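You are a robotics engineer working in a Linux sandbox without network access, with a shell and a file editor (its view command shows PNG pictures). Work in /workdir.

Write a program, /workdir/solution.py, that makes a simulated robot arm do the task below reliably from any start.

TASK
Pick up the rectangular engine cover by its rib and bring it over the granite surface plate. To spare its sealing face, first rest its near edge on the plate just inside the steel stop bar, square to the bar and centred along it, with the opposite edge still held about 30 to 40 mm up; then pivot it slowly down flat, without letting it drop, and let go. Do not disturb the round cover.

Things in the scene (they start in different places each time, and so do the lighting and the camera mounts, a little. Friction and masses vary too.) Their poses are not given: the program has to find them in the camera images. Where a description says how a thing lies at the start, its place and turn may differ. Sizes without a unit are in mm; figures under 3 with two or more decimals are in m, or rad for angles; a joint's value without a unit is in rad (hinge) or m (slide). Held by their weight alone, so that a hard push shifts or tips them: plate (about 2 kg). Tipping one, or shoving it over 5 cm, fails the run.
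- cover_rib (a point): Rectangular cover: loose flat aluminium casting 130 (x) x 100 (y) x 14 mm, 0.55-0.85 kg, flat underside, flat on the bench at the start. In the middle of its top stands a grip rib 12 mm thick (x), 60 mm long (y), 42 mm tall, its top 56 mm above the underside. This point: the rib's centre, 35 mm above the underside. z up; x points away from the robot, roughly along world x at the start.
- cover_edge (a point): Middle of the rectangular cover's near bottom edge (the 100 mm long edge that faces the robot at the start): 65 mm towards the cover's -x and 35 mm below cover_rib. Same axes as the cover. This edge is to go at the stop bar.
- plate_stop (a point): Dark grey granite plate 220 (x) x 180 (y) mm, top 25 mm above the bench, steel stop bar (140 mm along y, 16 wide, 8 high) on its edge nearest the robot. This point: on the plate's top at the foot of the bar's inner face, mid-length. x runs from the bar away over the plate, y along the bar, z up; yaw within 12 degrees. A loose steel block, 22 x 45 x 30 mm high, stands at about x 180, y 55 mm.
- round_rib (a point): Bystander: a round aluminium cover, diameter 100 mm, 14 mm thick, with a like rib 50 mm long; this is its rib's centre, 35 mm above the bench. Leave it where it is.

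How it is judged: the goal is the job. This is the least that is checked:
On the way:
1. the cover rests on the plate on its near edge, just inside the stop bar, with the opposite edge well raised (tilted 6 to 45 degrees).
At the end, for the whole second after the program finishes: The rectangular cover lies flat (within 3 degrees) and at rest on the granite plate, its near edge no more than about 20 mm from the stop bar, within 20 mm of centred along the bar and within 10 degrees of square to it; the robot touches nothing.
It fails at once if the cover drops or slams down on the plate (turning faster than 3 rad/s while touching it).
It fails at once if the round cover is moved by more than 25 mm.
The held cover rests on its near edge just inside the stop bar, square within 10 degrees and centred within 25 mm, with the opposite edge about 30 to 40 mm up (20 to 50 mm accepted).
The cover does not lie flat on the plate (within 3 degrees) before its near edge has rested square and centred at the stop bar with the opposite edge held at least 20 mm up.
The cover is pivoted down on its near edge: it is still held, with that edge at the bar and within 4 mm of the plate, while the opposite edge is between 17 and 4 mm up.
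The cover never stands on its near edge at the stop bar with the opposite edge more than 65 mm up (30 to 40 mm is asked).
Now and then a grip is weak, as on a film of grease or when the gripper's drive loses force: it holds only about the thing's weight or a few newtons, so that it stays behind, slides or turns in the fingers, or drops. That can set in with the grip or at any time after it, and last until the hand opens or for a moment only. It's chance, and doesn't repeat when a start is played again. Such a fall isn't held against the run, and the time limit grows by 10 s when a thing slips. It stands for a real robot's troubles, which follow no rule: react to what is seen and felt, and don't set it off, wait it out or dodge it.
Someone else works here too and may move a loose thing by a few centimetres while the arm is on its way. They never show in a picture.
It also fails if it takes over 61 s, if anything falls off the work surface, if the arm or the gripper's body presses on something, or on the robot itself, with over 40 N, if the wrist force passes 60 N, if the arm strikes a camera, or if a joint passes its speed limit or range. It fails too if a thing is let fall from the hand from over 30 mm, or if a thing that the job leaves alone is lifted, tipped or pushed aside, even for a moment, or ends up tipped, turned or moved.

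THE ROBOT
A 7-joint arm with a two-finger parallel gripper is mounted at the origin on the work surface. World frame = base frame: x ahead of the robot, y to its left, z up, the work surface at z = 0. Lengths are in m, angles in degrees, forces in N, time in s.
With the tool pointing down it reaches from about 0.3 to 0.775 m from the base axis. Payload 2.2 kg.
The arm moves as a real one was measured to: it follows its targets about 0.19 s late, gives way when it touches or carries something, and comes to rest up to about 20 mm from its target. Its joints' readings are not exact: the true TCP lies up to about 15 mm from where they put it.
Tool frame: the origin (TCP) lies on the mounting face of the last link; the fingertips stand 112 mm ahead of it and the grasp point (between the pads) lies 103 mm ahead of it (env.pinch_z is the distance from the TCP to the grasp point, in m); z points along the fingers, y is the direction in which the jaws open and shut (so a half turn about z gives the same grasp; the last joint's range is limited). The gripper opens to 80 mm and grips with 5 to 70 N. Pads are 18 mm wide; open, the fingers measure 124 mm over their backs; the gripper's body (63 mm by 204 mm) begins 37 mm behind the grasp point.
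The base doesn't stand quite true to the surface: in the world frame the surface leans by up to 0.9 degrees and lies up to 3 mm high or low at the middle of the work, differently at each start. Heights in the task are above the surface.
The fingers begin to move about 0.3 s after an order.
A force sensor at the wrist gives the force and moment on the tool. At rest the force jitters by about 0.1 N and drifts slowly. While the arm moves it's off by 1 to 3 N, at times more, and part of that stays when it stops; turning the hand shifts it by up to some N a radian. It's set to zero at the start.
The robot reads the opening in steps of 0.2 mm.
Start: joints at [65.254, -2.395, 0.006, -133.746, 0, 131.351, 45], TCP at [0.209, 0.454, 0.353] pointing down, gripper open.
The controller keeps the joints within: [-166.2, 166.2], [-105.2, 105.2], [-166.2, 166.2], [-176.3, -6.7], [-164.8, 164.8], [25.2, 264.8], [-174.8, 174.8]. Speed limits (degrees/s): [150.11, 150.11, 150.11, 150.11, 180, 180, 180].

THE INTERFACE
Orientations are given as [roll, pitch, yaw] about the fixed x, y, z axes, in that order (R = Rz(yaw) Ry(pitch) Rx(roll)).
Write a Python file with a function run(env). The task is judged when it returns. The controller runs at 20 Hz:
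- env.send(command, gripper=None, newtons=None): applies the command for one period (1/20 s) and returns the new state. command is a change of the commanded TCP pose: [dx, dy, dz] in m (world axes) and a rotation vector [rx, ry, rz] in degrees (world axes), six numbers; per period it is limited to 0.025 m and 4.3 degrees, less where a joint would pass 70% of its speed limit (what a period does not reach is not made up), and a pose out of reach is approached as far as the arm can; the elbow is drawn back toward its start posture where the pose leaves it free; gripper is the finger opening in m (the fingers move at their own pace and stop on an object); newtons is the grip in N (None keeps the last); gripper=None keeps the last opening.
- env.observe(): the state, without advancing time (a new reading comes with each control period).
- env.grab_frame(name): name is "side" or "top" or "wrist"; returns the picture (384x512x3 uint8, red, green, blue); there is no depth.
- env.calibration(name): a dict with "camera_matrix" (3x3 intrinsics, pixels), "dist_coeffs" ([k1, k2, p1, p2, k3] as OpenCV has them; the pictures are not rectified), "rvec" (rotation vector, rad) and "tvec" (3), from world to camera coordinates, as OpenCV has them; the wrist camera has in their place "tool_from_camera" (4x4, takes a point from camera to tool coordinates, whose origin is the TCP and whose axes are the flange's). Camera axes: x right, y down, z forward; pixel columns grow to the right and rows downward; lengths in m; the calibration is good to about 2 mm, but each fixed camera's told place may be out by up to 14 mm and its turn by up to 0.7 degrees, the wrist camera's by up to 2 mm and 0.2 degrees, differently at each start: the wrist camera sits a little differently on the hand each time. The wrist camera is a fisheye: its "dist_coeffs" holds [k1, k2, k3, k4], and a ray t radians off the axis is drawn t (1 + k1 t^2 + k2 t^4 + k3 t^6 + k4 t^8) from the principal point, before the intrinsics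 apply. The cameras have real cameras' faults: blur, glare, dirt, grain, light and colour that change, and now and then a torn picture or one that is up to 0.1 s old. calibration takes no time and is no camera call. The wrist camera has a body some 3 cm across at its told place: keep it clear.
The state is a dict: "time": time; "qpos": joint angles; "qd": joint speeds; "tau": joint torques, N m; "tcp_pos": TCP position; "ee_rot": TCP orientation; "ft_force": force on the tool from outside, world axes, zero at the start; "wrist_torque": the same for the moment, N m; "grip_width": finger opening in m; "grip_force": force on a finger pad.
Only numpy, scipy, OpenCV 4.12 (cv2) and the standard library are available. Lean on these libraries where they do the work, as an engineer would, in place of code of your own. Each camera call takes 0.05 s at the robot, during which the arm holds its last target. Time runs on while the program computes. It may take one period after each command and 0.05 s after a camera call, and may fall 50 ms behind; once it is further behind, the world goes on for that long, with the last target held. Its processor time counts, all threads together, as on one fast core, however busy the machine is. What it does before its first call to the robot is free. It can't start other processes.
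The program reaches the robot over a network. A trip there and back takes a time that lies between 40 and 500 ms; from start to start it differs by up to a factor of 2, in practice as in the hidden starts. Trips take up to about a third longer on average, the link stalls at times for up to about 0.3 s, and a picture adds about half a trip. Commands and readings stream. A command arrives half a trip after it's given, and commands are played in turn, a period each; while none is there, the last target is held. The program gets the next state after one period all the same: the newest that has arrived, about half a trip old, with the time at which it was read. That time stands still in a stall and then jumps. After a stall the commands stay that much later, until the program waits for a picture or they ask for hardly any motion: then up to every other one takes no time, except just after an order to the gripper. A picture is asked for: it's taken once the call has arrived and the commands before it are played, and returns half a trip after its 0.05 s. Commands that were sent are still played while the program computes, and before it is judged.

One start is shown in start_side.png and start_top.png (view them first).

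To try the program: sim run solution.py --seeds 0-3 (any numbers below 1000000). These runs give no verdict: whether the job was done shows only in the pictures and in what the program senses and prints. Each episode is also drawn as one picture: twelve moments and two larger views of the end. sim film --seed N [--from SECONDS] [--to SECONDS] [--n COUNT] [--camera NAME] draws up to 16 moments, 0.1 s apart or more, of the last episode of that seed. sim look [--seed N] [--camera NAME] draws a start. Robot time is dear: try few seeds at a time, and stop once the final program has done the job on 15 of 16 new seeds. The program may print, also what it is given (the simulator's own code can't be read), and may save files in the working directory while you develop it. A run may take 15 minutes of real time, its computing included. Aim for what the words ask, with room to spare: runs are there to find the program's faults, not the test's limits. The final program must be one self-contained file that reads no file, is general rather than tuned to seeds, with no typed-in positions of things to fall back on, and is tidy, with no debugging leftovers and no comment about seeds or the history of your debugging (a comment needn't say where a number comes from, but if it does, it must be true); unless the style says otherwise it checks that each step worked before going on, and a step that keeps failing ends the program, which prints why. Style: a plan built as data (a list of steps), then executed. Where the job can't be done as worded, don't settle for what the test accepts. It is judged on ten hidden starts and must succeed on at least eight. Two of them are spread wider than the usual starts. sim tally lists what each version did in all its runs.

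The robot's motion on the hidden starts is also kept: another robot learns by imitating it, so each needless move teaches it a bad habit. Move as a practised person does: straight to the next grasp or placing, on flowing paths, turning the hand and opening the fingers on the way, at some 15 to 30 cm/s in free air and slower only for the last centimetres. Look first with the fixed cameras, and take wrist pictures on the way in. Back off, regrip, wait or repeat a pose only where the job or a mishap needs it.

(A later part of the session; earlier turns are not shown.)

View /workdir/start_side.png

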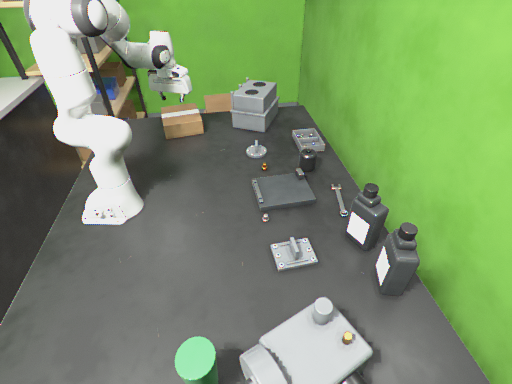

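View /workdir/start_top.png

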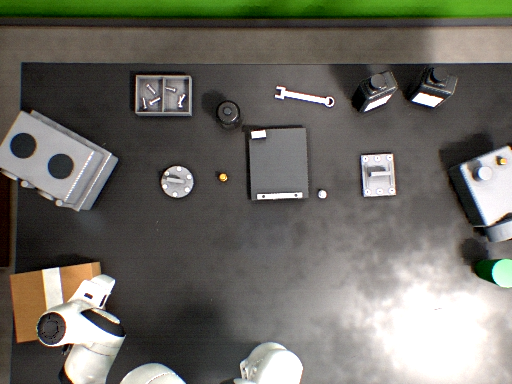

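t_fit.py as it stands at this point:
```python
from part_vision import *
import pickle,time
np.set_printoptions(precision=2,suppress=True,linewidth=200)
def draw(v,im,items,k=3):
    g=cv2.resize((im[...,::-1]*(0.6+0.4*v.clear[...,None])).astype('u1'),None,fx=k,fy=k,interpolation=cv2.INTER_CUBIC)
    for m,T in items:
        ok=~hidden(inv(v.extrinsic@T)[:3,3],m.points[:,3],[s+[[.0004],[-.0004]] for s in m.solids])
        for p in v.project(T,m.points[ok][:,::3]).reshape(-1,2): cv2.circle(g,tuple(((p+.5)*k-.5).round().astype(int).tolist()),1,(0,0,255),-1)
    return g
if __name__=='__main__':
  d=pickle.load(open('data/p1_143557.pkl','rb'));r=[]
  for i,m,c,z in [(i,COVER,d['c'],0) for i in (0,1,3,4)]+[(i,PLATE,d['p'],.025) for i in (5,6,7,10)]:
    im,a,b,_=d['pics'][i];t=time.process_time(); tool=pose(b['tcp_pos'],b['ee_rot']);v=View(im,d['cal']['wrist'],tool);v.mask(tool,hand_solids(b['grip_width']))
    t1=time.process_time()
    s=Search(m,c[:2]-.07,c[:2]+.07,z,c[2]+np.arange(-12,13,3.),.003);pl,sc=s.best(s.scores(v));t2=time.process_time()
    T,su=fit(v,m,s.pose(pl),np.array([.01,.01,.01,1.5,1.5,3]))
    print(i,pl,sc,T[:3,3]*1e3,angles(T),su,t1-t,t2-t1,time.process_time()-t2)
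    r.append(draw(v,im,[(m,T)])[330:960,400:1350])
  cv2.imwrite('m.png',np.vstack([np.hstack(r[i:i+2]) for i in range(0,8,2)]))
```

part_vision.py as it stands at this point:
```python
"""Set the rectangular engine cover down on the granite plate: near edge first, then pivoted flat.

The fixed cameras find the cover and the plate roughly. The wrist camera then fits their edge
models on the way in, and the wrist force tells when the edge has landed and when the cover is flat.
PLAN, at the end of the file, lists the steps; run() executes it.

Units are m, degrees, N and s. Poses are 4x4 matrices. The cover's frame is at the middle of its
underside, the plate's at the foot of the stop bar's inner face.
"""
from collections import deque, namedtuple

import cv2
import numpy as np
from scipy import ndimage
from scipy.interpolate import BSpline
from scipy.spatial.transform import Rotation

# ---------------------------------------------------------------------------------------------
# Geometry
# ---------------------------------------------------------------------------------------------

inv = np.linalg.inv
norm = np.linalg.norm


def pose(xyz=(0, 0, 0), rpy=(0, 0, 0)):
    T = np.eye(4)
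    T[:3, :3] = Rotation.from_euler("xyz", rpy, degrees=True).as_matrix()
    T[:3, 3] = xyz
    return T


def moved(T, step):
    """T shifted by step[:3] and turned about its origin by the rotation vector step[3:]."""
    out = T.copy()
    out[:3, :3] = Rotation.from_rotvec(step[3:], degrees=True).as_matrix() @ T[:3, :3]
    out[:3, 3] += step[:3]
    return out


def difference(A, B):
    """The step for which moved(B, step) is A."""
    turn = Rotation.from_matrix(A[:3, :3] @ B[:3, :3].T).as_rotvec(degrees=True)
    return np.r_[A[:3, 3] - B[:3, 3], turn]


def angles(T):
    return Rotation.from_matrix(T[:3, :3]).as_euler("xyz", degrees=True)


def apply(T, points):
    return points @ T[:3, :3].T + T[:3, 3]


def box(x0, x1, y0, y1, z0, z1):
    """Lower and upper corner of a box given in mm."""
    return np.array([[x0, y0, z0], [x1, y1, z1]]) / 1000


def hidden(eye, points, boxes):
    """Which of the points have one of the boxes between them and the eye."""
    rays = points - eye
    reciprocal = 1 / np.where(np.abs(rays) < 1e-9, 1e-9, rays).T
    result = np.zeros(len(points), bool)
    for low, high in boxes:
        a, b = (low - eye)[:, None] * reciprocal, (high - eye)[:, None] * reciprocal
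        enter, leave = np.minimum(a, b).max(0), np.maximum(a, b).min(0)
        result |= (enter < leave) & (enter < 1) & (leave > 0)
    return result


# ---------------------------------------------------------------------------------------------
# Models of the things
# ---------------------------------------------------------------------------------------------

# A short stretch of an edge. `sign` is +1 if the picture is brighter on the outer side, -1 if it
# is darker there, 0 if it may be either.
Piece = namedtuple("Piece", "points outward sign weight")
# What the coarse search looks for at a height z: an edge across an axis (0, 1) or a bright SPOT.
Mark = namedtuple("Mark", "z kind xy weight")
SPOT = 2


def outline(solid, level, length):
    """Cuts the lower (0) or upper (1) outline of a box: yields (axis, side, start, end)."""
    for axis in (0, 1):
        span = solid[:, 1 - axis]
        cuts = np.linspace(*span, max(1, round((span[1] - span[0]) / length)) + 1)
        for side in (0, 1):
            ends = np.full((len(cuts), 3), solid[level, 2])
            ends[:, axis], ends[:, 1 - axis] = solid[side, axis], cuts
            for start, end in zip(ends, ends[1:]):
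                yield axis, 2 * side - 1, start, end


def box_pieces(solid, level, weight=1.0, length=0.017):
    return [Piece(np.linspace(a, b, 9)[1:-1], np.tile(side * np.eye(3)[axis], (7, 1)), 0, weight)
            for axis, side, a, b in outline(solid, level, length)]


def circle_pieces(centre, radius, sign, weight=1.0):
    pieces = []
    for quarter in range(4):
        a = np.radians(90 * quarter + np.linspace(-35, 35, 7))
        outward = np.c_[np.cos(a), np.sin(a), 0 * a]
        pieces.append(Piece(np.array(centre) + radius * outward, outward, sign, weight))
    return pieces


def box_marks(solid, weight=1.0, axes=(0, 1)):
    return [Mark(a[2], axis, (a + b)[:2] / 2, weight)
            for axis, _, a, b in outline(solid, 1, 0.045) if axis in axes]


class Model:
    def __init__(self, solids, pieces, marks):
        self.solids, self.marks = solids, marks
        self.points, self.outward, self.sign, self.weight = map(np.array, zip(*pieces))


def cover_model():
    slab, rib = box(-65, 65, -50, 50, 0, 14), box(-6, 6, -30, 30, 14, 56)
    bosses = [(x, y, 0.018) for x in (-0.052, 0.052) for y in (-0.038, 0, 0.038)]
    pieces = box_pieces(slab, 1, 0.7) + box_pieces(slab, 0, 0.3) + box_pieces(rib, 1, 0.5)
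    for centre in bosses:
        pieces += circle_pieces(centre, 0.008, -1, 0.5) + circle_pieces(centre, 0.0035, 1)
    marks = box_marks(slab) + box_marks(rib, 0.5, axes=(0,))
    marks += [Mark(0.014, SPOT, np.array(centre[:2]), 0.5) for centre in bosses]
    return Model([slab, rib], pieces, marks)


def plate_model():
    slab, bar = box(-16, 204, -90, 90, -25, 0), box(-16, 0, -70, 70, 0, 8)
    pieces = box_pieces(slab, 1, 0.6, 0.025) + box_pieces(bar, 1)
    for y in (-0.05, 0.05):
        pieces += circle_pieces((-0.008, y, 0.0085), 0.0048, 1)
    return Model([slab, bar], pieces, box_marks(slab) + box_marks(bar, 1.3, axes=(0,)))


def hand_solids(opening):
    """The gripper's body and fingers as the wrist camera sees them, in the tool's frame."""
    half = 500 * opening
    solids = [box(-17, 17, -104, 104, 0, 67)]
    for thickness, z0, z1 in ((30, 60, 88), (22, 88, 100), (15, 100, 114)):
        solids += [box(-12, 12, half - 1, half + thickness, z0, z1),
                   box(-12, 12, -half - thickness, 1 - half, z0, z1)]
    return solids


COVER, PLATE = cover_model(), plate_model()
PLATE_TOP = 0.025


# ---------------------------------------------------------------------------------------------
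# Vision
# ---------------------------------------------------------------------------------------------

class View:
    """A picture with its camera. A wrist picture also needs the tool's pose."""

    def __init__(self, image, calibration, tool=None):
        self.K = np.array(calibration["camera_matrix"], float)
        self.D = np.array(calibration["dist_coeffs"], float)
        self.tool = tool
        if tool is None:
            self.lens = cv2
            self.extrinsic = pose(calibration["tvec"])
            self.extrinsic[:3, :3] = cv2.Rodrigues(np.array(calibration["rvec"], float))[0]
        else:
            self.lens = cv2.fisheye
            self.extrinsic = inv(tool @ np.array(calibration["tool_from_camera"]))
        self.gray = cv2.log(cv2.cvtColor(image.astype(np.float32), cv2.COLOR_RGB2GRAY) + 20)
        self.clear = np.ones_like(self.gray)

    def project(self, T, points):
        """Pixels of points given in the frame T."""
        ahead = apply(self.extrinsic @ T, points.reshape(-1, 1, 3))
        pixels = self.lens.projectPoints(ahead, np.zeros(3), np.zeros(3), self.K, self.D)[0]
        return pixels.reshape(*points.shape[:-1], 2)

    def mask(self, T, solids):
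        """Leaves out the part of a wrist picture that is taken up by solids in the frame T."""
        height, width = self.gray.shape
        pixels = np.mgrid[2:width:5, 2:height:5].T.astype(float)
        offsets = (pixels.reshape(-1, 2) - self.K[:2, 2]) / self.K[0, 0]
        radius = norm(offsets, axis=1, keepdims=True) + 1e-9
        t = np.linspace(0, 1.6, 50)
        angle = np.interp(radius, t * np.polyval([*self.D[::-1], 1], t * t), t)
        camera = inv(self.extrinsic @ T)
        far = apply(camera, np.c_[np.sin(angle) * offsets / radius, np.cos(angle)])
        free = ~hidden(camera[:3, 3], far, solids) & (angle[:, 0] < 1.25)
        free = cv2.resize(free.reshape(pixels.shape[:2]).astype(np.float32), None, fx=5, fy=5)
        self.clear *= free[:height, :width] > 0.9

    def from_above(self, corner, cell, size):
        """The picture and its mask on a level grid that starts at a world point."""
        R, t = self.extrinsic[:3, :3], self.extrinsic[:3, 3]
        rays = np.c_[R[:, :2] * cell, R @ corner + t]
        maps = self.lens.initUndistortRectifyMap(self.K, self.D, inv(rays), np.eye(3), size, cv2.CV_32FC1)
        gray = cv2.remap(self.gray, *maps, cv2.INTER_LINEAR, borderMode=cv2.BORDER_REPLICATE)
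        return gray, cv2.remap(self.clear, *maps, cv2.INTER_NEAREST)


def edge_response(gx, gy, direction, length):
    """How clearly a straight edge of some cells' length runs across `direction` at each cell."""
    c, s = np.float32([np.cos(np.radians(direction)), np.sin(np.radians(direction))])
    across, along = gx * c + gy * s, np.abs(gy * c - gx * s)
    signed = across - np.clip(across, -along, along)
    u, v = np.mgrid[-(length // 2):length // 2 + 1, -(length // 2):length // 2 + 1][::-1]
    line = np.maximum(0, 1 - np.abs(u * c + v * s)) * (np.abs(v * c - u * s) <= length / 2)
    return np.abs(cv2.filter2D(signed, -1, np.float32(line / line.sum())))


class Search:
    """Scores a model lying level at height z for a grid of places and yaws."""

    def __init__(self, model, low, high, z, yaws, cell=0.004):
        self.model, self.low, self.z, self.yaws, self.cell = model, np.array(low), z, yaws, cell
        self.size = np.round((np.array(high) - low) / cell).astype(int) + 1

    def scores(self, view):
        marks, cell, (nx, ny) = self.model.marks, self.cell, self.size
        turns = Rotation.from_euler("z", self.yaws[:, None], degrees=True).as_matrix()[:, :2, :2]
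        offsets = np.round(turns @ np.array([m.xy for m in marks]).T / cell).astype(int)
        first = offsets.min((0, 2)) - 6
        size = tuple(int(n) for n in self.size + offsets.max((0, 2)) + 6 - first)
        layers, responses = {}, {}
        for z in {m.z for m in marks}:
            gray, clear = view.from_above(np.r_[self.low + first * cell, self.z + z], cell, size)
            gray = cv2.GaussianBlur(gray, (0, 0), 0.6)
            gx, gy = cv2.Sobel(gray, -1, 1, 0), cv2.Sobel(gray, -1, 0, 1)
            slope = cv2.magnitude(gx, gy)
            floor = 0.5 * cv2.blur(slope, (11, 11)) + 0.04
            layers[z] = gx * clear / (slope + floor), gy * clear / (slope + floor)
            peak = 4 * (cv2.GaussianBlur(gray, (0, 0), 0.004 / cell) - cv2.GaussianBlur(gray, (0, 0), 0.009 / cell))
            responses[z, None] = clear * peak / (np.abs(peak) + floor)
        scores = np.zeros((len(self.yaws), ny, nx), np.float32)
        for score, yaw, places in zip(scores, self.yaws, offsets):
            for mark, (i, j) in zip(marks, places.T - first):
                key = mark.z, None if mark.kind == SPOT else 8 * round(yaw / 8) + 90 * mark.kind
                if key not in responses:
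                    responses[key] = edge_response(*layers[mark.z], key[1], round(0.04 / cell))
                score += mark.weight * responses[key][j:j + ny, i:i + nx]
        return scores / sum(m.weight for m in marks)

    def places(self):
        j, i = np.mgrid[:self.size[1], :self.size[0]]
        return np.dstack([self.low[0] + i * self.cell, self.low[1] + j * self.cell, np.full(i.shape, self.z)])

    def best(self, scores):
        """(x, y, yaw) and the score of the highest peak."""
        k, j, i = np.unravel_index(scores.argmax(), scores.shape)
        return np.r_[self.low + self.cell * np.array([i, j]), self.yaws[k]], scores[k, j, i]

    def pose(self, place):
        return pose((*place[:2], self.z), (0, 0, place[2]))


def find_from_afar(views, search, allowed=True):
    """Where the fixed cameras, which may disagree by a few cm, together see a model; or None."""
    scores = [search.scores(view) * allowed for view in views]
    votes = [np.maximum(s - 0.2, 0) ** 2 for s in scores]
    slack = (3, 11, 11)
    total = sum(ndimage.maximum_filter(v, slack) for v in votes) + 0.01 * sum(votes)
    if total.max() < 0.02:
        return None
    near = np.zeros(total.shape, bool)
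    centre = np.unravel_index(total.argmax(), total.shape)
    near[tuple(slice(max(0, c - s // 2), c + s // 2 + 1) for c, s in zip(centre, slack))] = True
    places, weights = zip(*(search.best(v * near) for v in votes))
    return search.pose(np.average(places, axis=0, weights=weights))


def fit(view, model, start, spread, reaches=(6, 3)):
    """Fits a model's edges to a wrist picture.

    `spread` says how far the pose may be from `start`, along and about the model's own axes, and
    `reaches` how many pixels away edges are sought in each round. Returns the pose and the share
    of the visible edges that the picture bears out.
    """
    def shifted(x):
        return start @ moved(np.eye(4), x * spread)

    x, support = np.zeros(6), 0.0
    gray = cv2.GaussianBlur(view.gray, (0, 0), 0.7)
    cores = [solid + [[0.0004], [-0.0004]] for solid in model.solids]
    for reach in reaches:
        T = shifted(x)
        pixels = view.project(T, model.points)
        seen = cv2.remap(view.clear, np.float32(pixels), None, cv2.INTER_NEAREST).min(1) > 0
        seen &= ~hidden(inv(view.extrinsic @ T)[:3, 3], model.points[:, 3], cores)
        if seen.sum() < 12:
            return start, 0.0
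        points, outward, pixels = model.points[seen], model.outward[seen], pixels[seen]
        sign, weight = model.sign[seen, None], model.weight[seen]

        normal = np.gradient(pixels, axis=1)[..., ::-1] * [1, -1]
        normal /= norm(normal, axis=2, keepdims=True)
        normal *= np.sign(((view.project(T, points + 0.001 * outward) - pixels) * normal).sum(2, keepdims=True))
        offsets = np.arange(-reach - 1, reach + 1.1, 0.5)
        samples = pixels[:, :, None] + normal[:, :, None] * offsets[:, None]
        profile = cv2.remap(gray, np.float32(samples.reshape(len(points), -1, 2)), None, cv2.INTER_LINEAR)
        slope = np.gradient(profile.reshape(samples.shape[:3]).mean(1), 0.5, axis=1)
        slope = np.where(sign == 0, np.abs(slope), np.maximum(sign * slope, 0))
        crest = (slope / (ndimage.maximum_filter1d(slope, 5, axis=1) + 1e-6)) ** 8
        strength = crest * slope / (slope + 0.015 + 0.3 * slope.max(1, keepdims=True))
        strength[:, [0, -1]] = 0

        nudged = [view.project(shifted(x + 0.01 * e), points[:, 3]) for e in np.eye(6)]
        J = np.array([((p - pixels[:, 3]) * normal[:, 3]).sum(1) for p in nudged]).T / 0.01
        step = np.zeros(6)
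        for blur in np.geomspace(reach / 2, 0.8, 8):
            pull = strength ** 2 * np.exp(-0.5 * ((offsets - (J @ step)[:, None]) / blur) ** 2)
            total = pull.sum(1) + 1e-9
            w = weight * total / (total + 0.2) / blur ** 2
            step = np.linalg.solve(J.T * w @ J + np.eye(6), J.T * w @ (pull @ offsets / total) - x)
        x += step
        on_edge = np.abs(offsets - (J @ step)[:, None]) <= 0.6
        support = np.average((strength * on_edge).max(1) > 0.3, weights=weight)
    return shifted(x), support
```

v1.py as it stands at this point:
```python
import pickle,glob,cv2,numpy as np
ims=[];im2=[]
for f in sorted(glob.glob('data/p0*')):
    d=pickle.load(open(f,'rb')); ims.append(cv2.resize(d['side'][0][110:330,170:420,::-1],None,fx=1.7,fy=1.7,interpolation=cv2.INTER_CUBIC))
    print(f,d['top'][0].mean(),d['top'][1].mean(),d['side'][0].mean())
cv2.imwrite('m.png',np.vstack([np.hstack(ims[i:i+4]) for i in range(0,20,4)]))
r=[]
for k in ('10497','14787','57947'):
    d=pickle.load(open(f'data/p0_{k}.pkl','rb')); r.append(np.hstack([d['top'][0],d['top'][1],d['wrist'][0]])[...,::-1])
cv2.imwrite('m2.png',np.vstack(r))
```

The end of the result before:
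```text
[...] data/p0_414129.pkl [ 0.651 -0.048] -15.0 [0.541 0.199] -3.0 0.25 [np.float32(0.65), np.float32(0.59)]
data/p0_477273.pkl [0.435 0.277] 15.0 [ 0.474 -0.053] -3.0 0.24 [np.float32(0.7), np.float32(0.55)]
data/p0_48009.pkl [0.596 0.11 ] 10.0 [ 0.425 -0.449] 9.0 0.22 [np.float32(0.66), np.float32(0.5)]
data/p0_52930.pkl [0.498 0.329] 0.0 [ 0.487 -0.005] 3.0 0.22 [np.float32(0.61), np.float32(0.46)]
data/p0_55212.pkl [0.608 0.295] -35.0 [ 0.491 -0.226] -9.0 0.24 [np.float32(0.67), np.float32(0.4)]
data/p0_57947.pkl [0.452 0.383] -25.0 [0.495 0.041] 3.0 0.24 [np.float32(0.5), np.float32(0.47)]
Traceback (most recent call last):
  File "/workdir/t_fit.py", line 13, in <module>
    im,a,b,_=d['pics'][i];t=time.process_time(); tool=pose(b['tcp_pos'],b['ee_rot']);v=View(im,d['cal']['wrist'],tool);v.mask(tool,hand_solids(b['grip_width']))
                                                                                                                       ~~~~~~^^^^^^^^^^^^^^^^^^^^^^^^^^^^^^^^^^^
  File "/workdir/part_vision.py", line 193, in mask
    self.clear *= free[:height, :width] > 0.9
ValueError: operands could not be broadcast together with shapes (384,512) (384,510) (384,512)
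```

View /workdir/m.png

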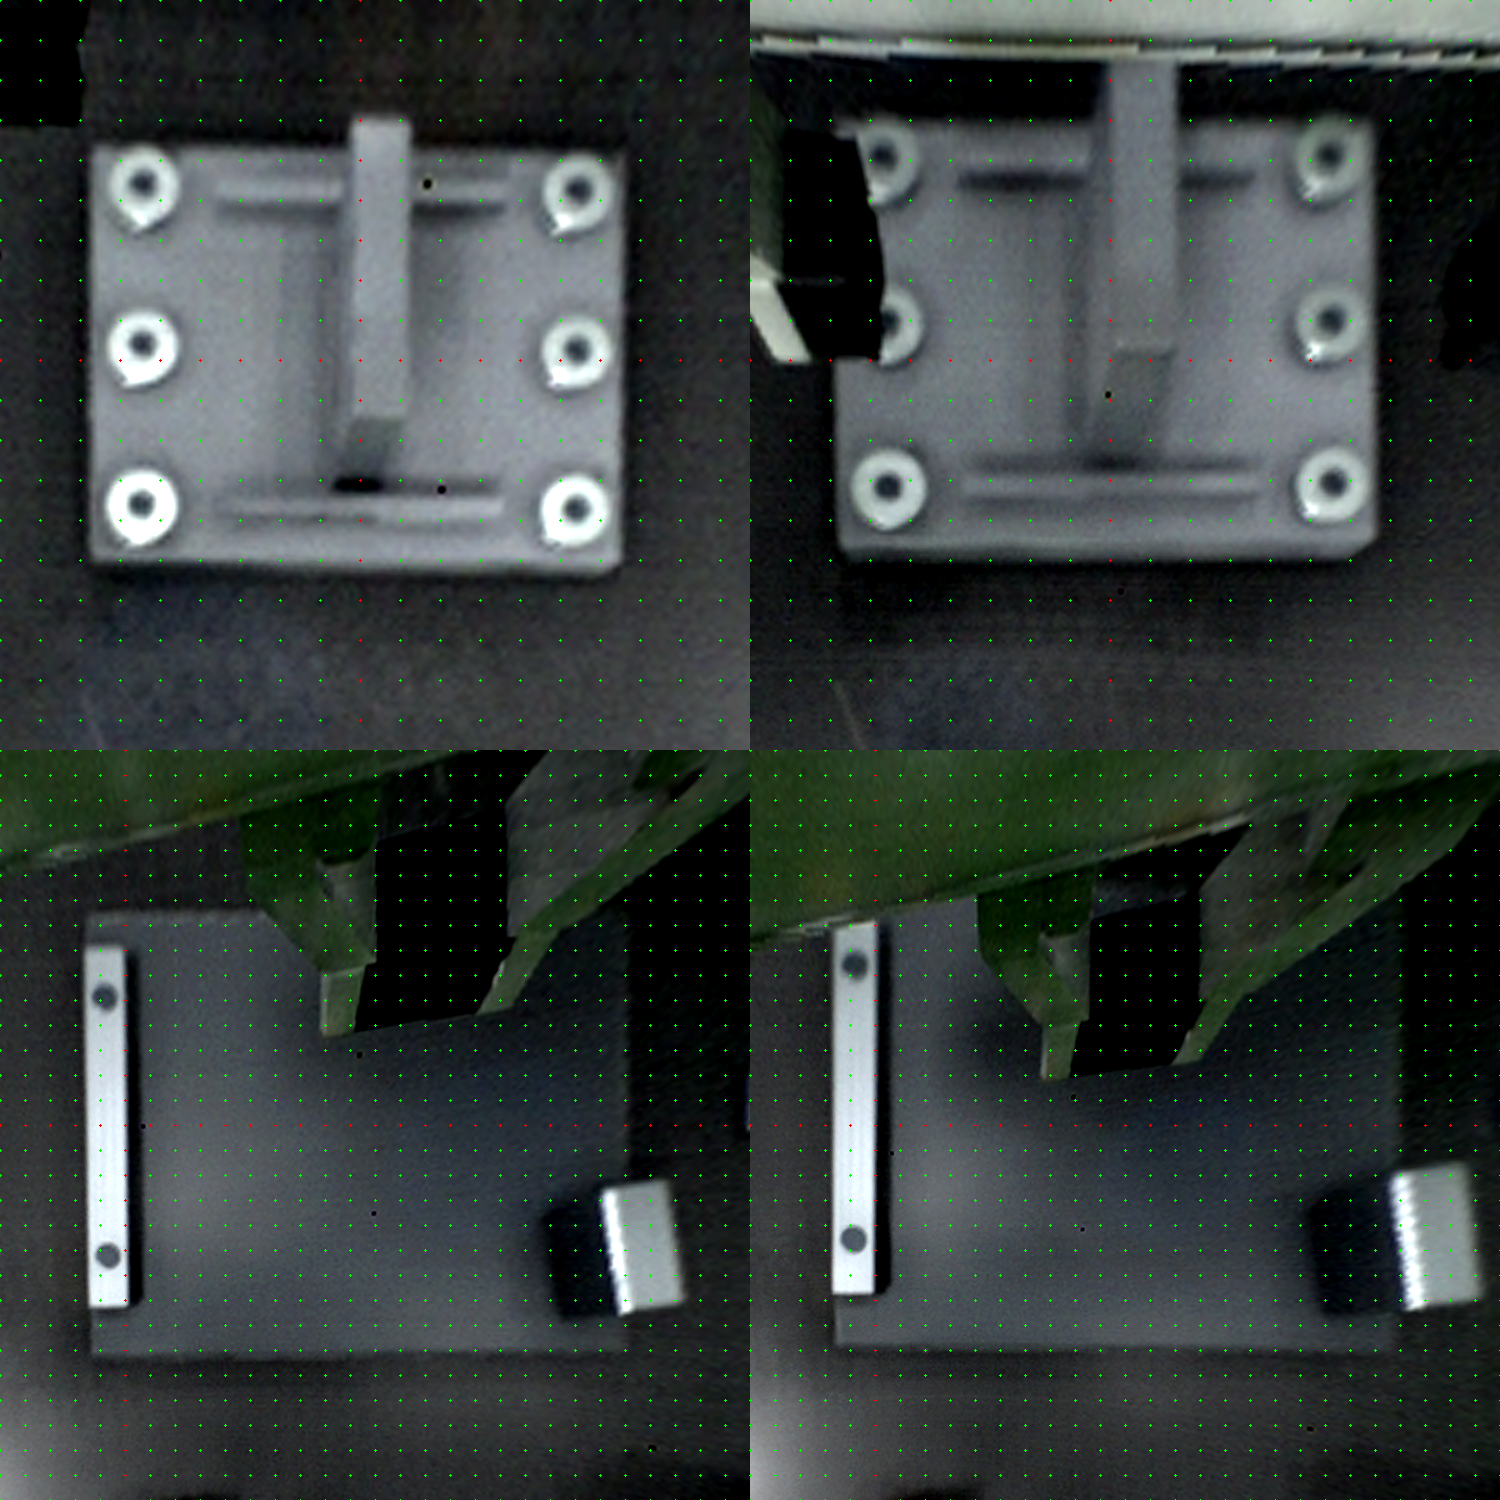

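```bash
cd /workdir; sed -i 's/np.mgrid\[2:width:5, 2:height:5\]/np.mgrid[2:width + 5:5, 2:height + 5:5]/' part_vision.py; python3 t_fit.py
```

View /workdir/m.png

```text
0 [ 0.52 -0.42 20.  ] 0.6288436 [ 512.61 -418.23    7.13] [-0.75  0.84 19.47] 0.9122516556291391 0.01815521600000003 0.02573026299999981 0.009486329000000016
1 [ 0.52 -0.42 20.  ] 0.43691716 [ 513.22 -417.52    6.96] [-0.72  0.58 19.23] 0.8443804034582132 0.011349314000000055 0.019357383000000006 0.005019741999999994
3 [ 0.51 -0.42 20.  ] 0.25149265 [ 509.24 -417.06   -3.87] [ 0.18 -0.63 19.59] 0.532319391634981 0.012718701000000054 0.02120335299999998 0.007335652000000081
4 [ 0.52 -0.42 20.  ] 0.46830174 [ 514.16 -421.55    7.85] [-0.88  1.02 19.03] 0.7902542372881355 0.011634959 0.01986429099999998 0.008196992000000014
5 [ 0.54 -0.   -2.  ] 0.52222484 [537.43  -1.56  28.67] [-0.96  0.14 -1.7 ] 0.9325842696629214 0.012180735999999914 0.02985887400000009 0.007820508000000004
6 [ 0.54  0.   -2.  ] 0.4741642 [537.41  -1.26  26.73] [-0.15 -0.67 -1.59] 0.7851851851851853 0.010768710999999875 0.026031205 0.006337405000000018
7 [ 0.54  0.   -2.  ] 0.2610368 [538.08   1.12  29.14] [ 0.39 -0.34 -1.44] 0.85 0.010704594000000123 0.03428781999999986 0.007442818999999989
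10 [ 0.56  0.01 -8.  ] 0.33936423 [563.99   4.81  27.48] [-0.34 -0.7  -6.81] 0.9719626168224298 0.011919080999999832 0.025996357999999997 0.005983530000000181
```

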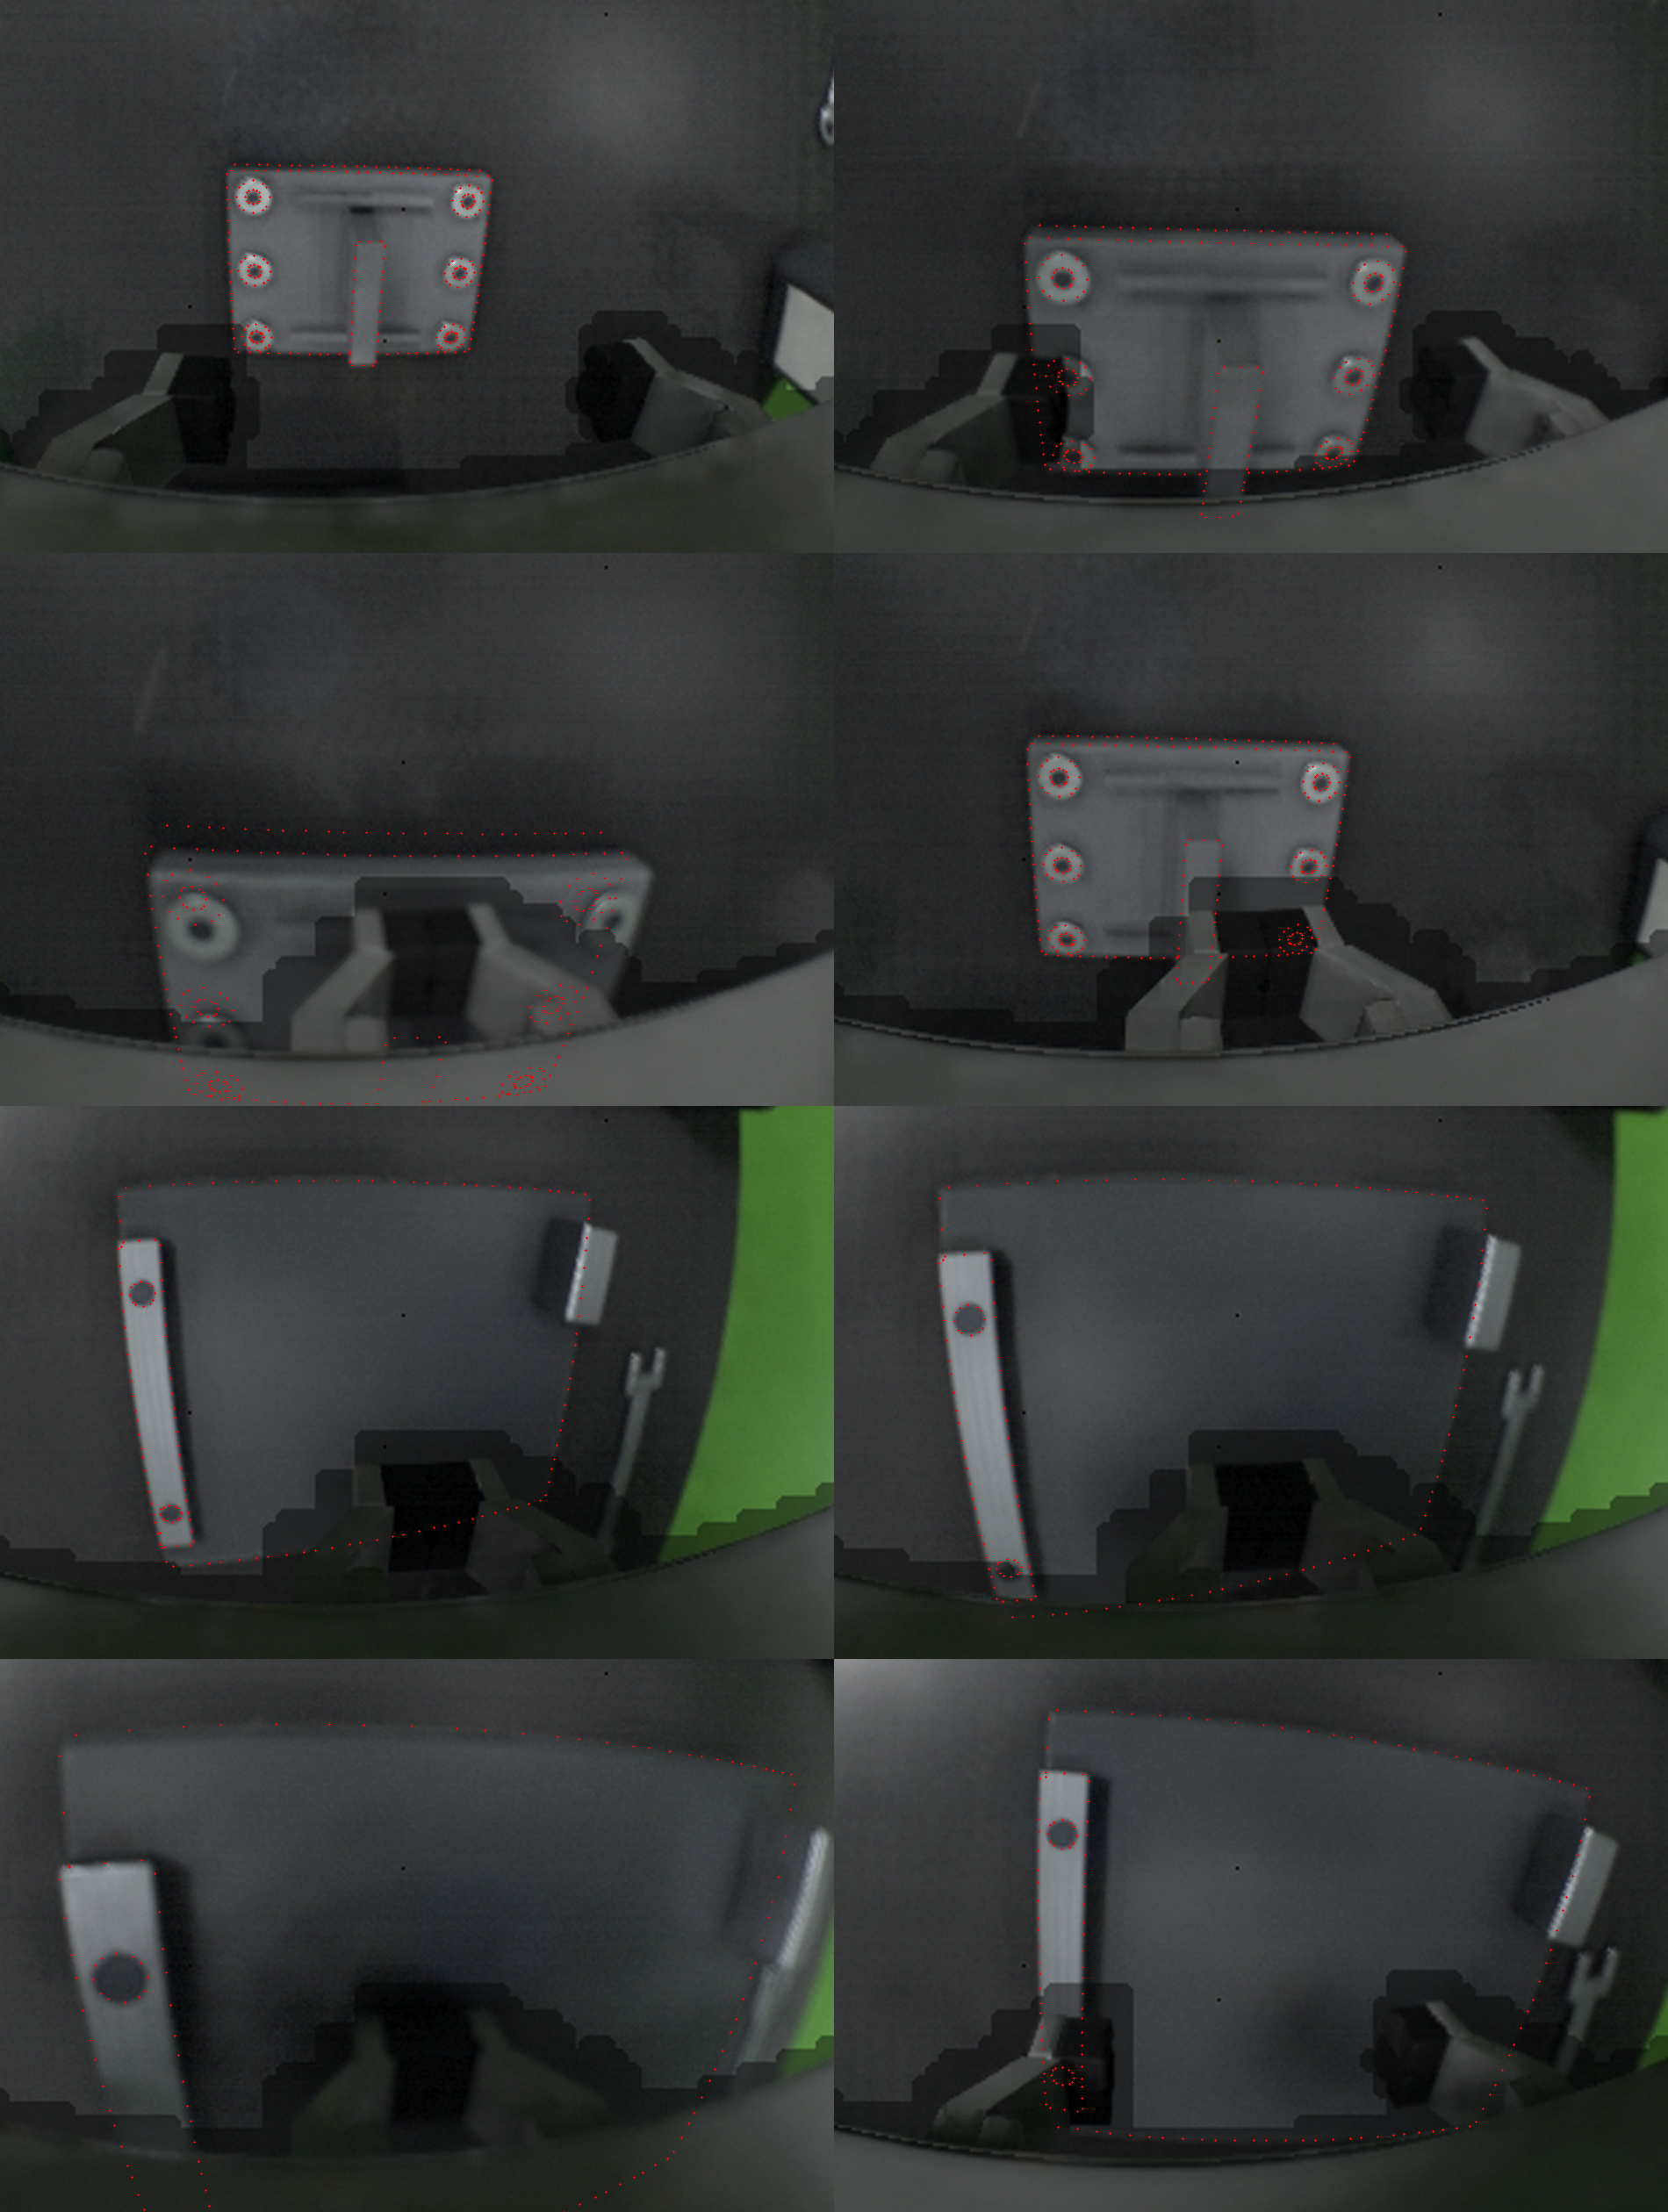

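```bash
cd /workdir; sed -i 's/box(-17, 17, -104/box(-15.5, 15.5, -104/; s/box(-12, 12, half - 1,/box(-10, 10, half - 0.5,/; s/box(-12, 12, -half - thickness, 1 - half/box(-10, 10, -half - thickness, 0.5 - half/; s/(15, 100, 114)/(15, 100, 113)/' part_vision.py; cat > v4.py <<'E'
from part_vision import *
import pickle
r=[]
for k in ('280312','10497'):
  d=pickle.load(open(f'data/p0_{k}.pkl','rb'));row=[]
  for n,crop in (('top',(70,250,0,200)),('side',(50,230,170,370)),('wrist',(0,180,312,512))):
    s=d['state'];v=View(d[n][0],d['cal_'+n],pose(s['tcp_pos'],s['ee_rot']) if n=='wrist' else None)
    g=cv2.resize(d[n][0][...,::-1],None,fx=3,fy=3,interpolation=cv2.INTER_CUBIC)
    for y,c in((.4,(0,255,0)),(.45,(0,255,255)),(.5,(0,0,255)),(.55,(255,0,0))):
        for p in v.project(np.eye(4),np.array([(x,y,0) for x in np.arange(.4,.81,.05)])): cv2.circle(g,tuple((p*3+1).astype(int).tolist()),3,c,-1)
    for p in v.project(np.eye(4),np.array([(.6,.5,z) for z in np.arange(0.05,.26,.05)])): cv2.circle(g,tuple((p*3+1).astype(int).tolist()),3,(255,0,255),-1)
    row.append(g[crop[0]*3:crop[1]*3,crop[2]*3:crop[3]*3])
  r.append(np.hstack(row))
cv2.imwrite('m.png',np.vstack(r))
E
python3 v4.py
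```

View /workdir/m.png

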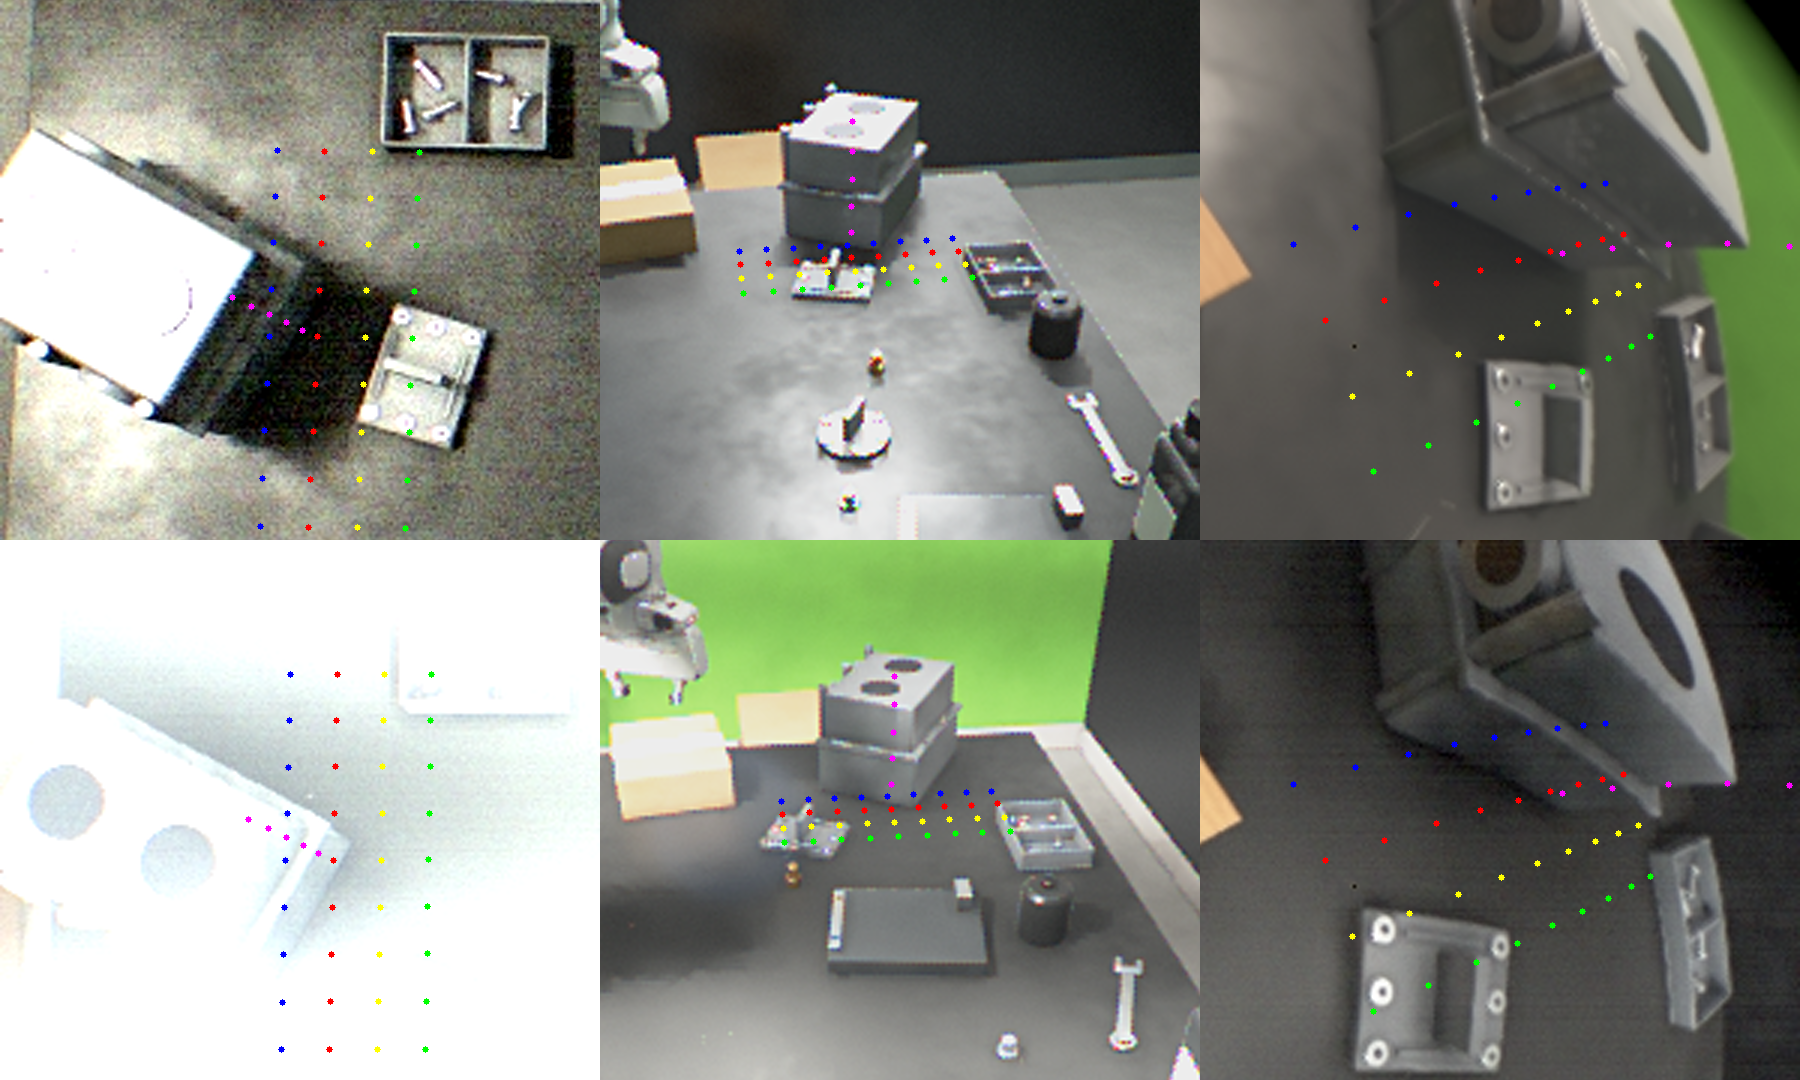

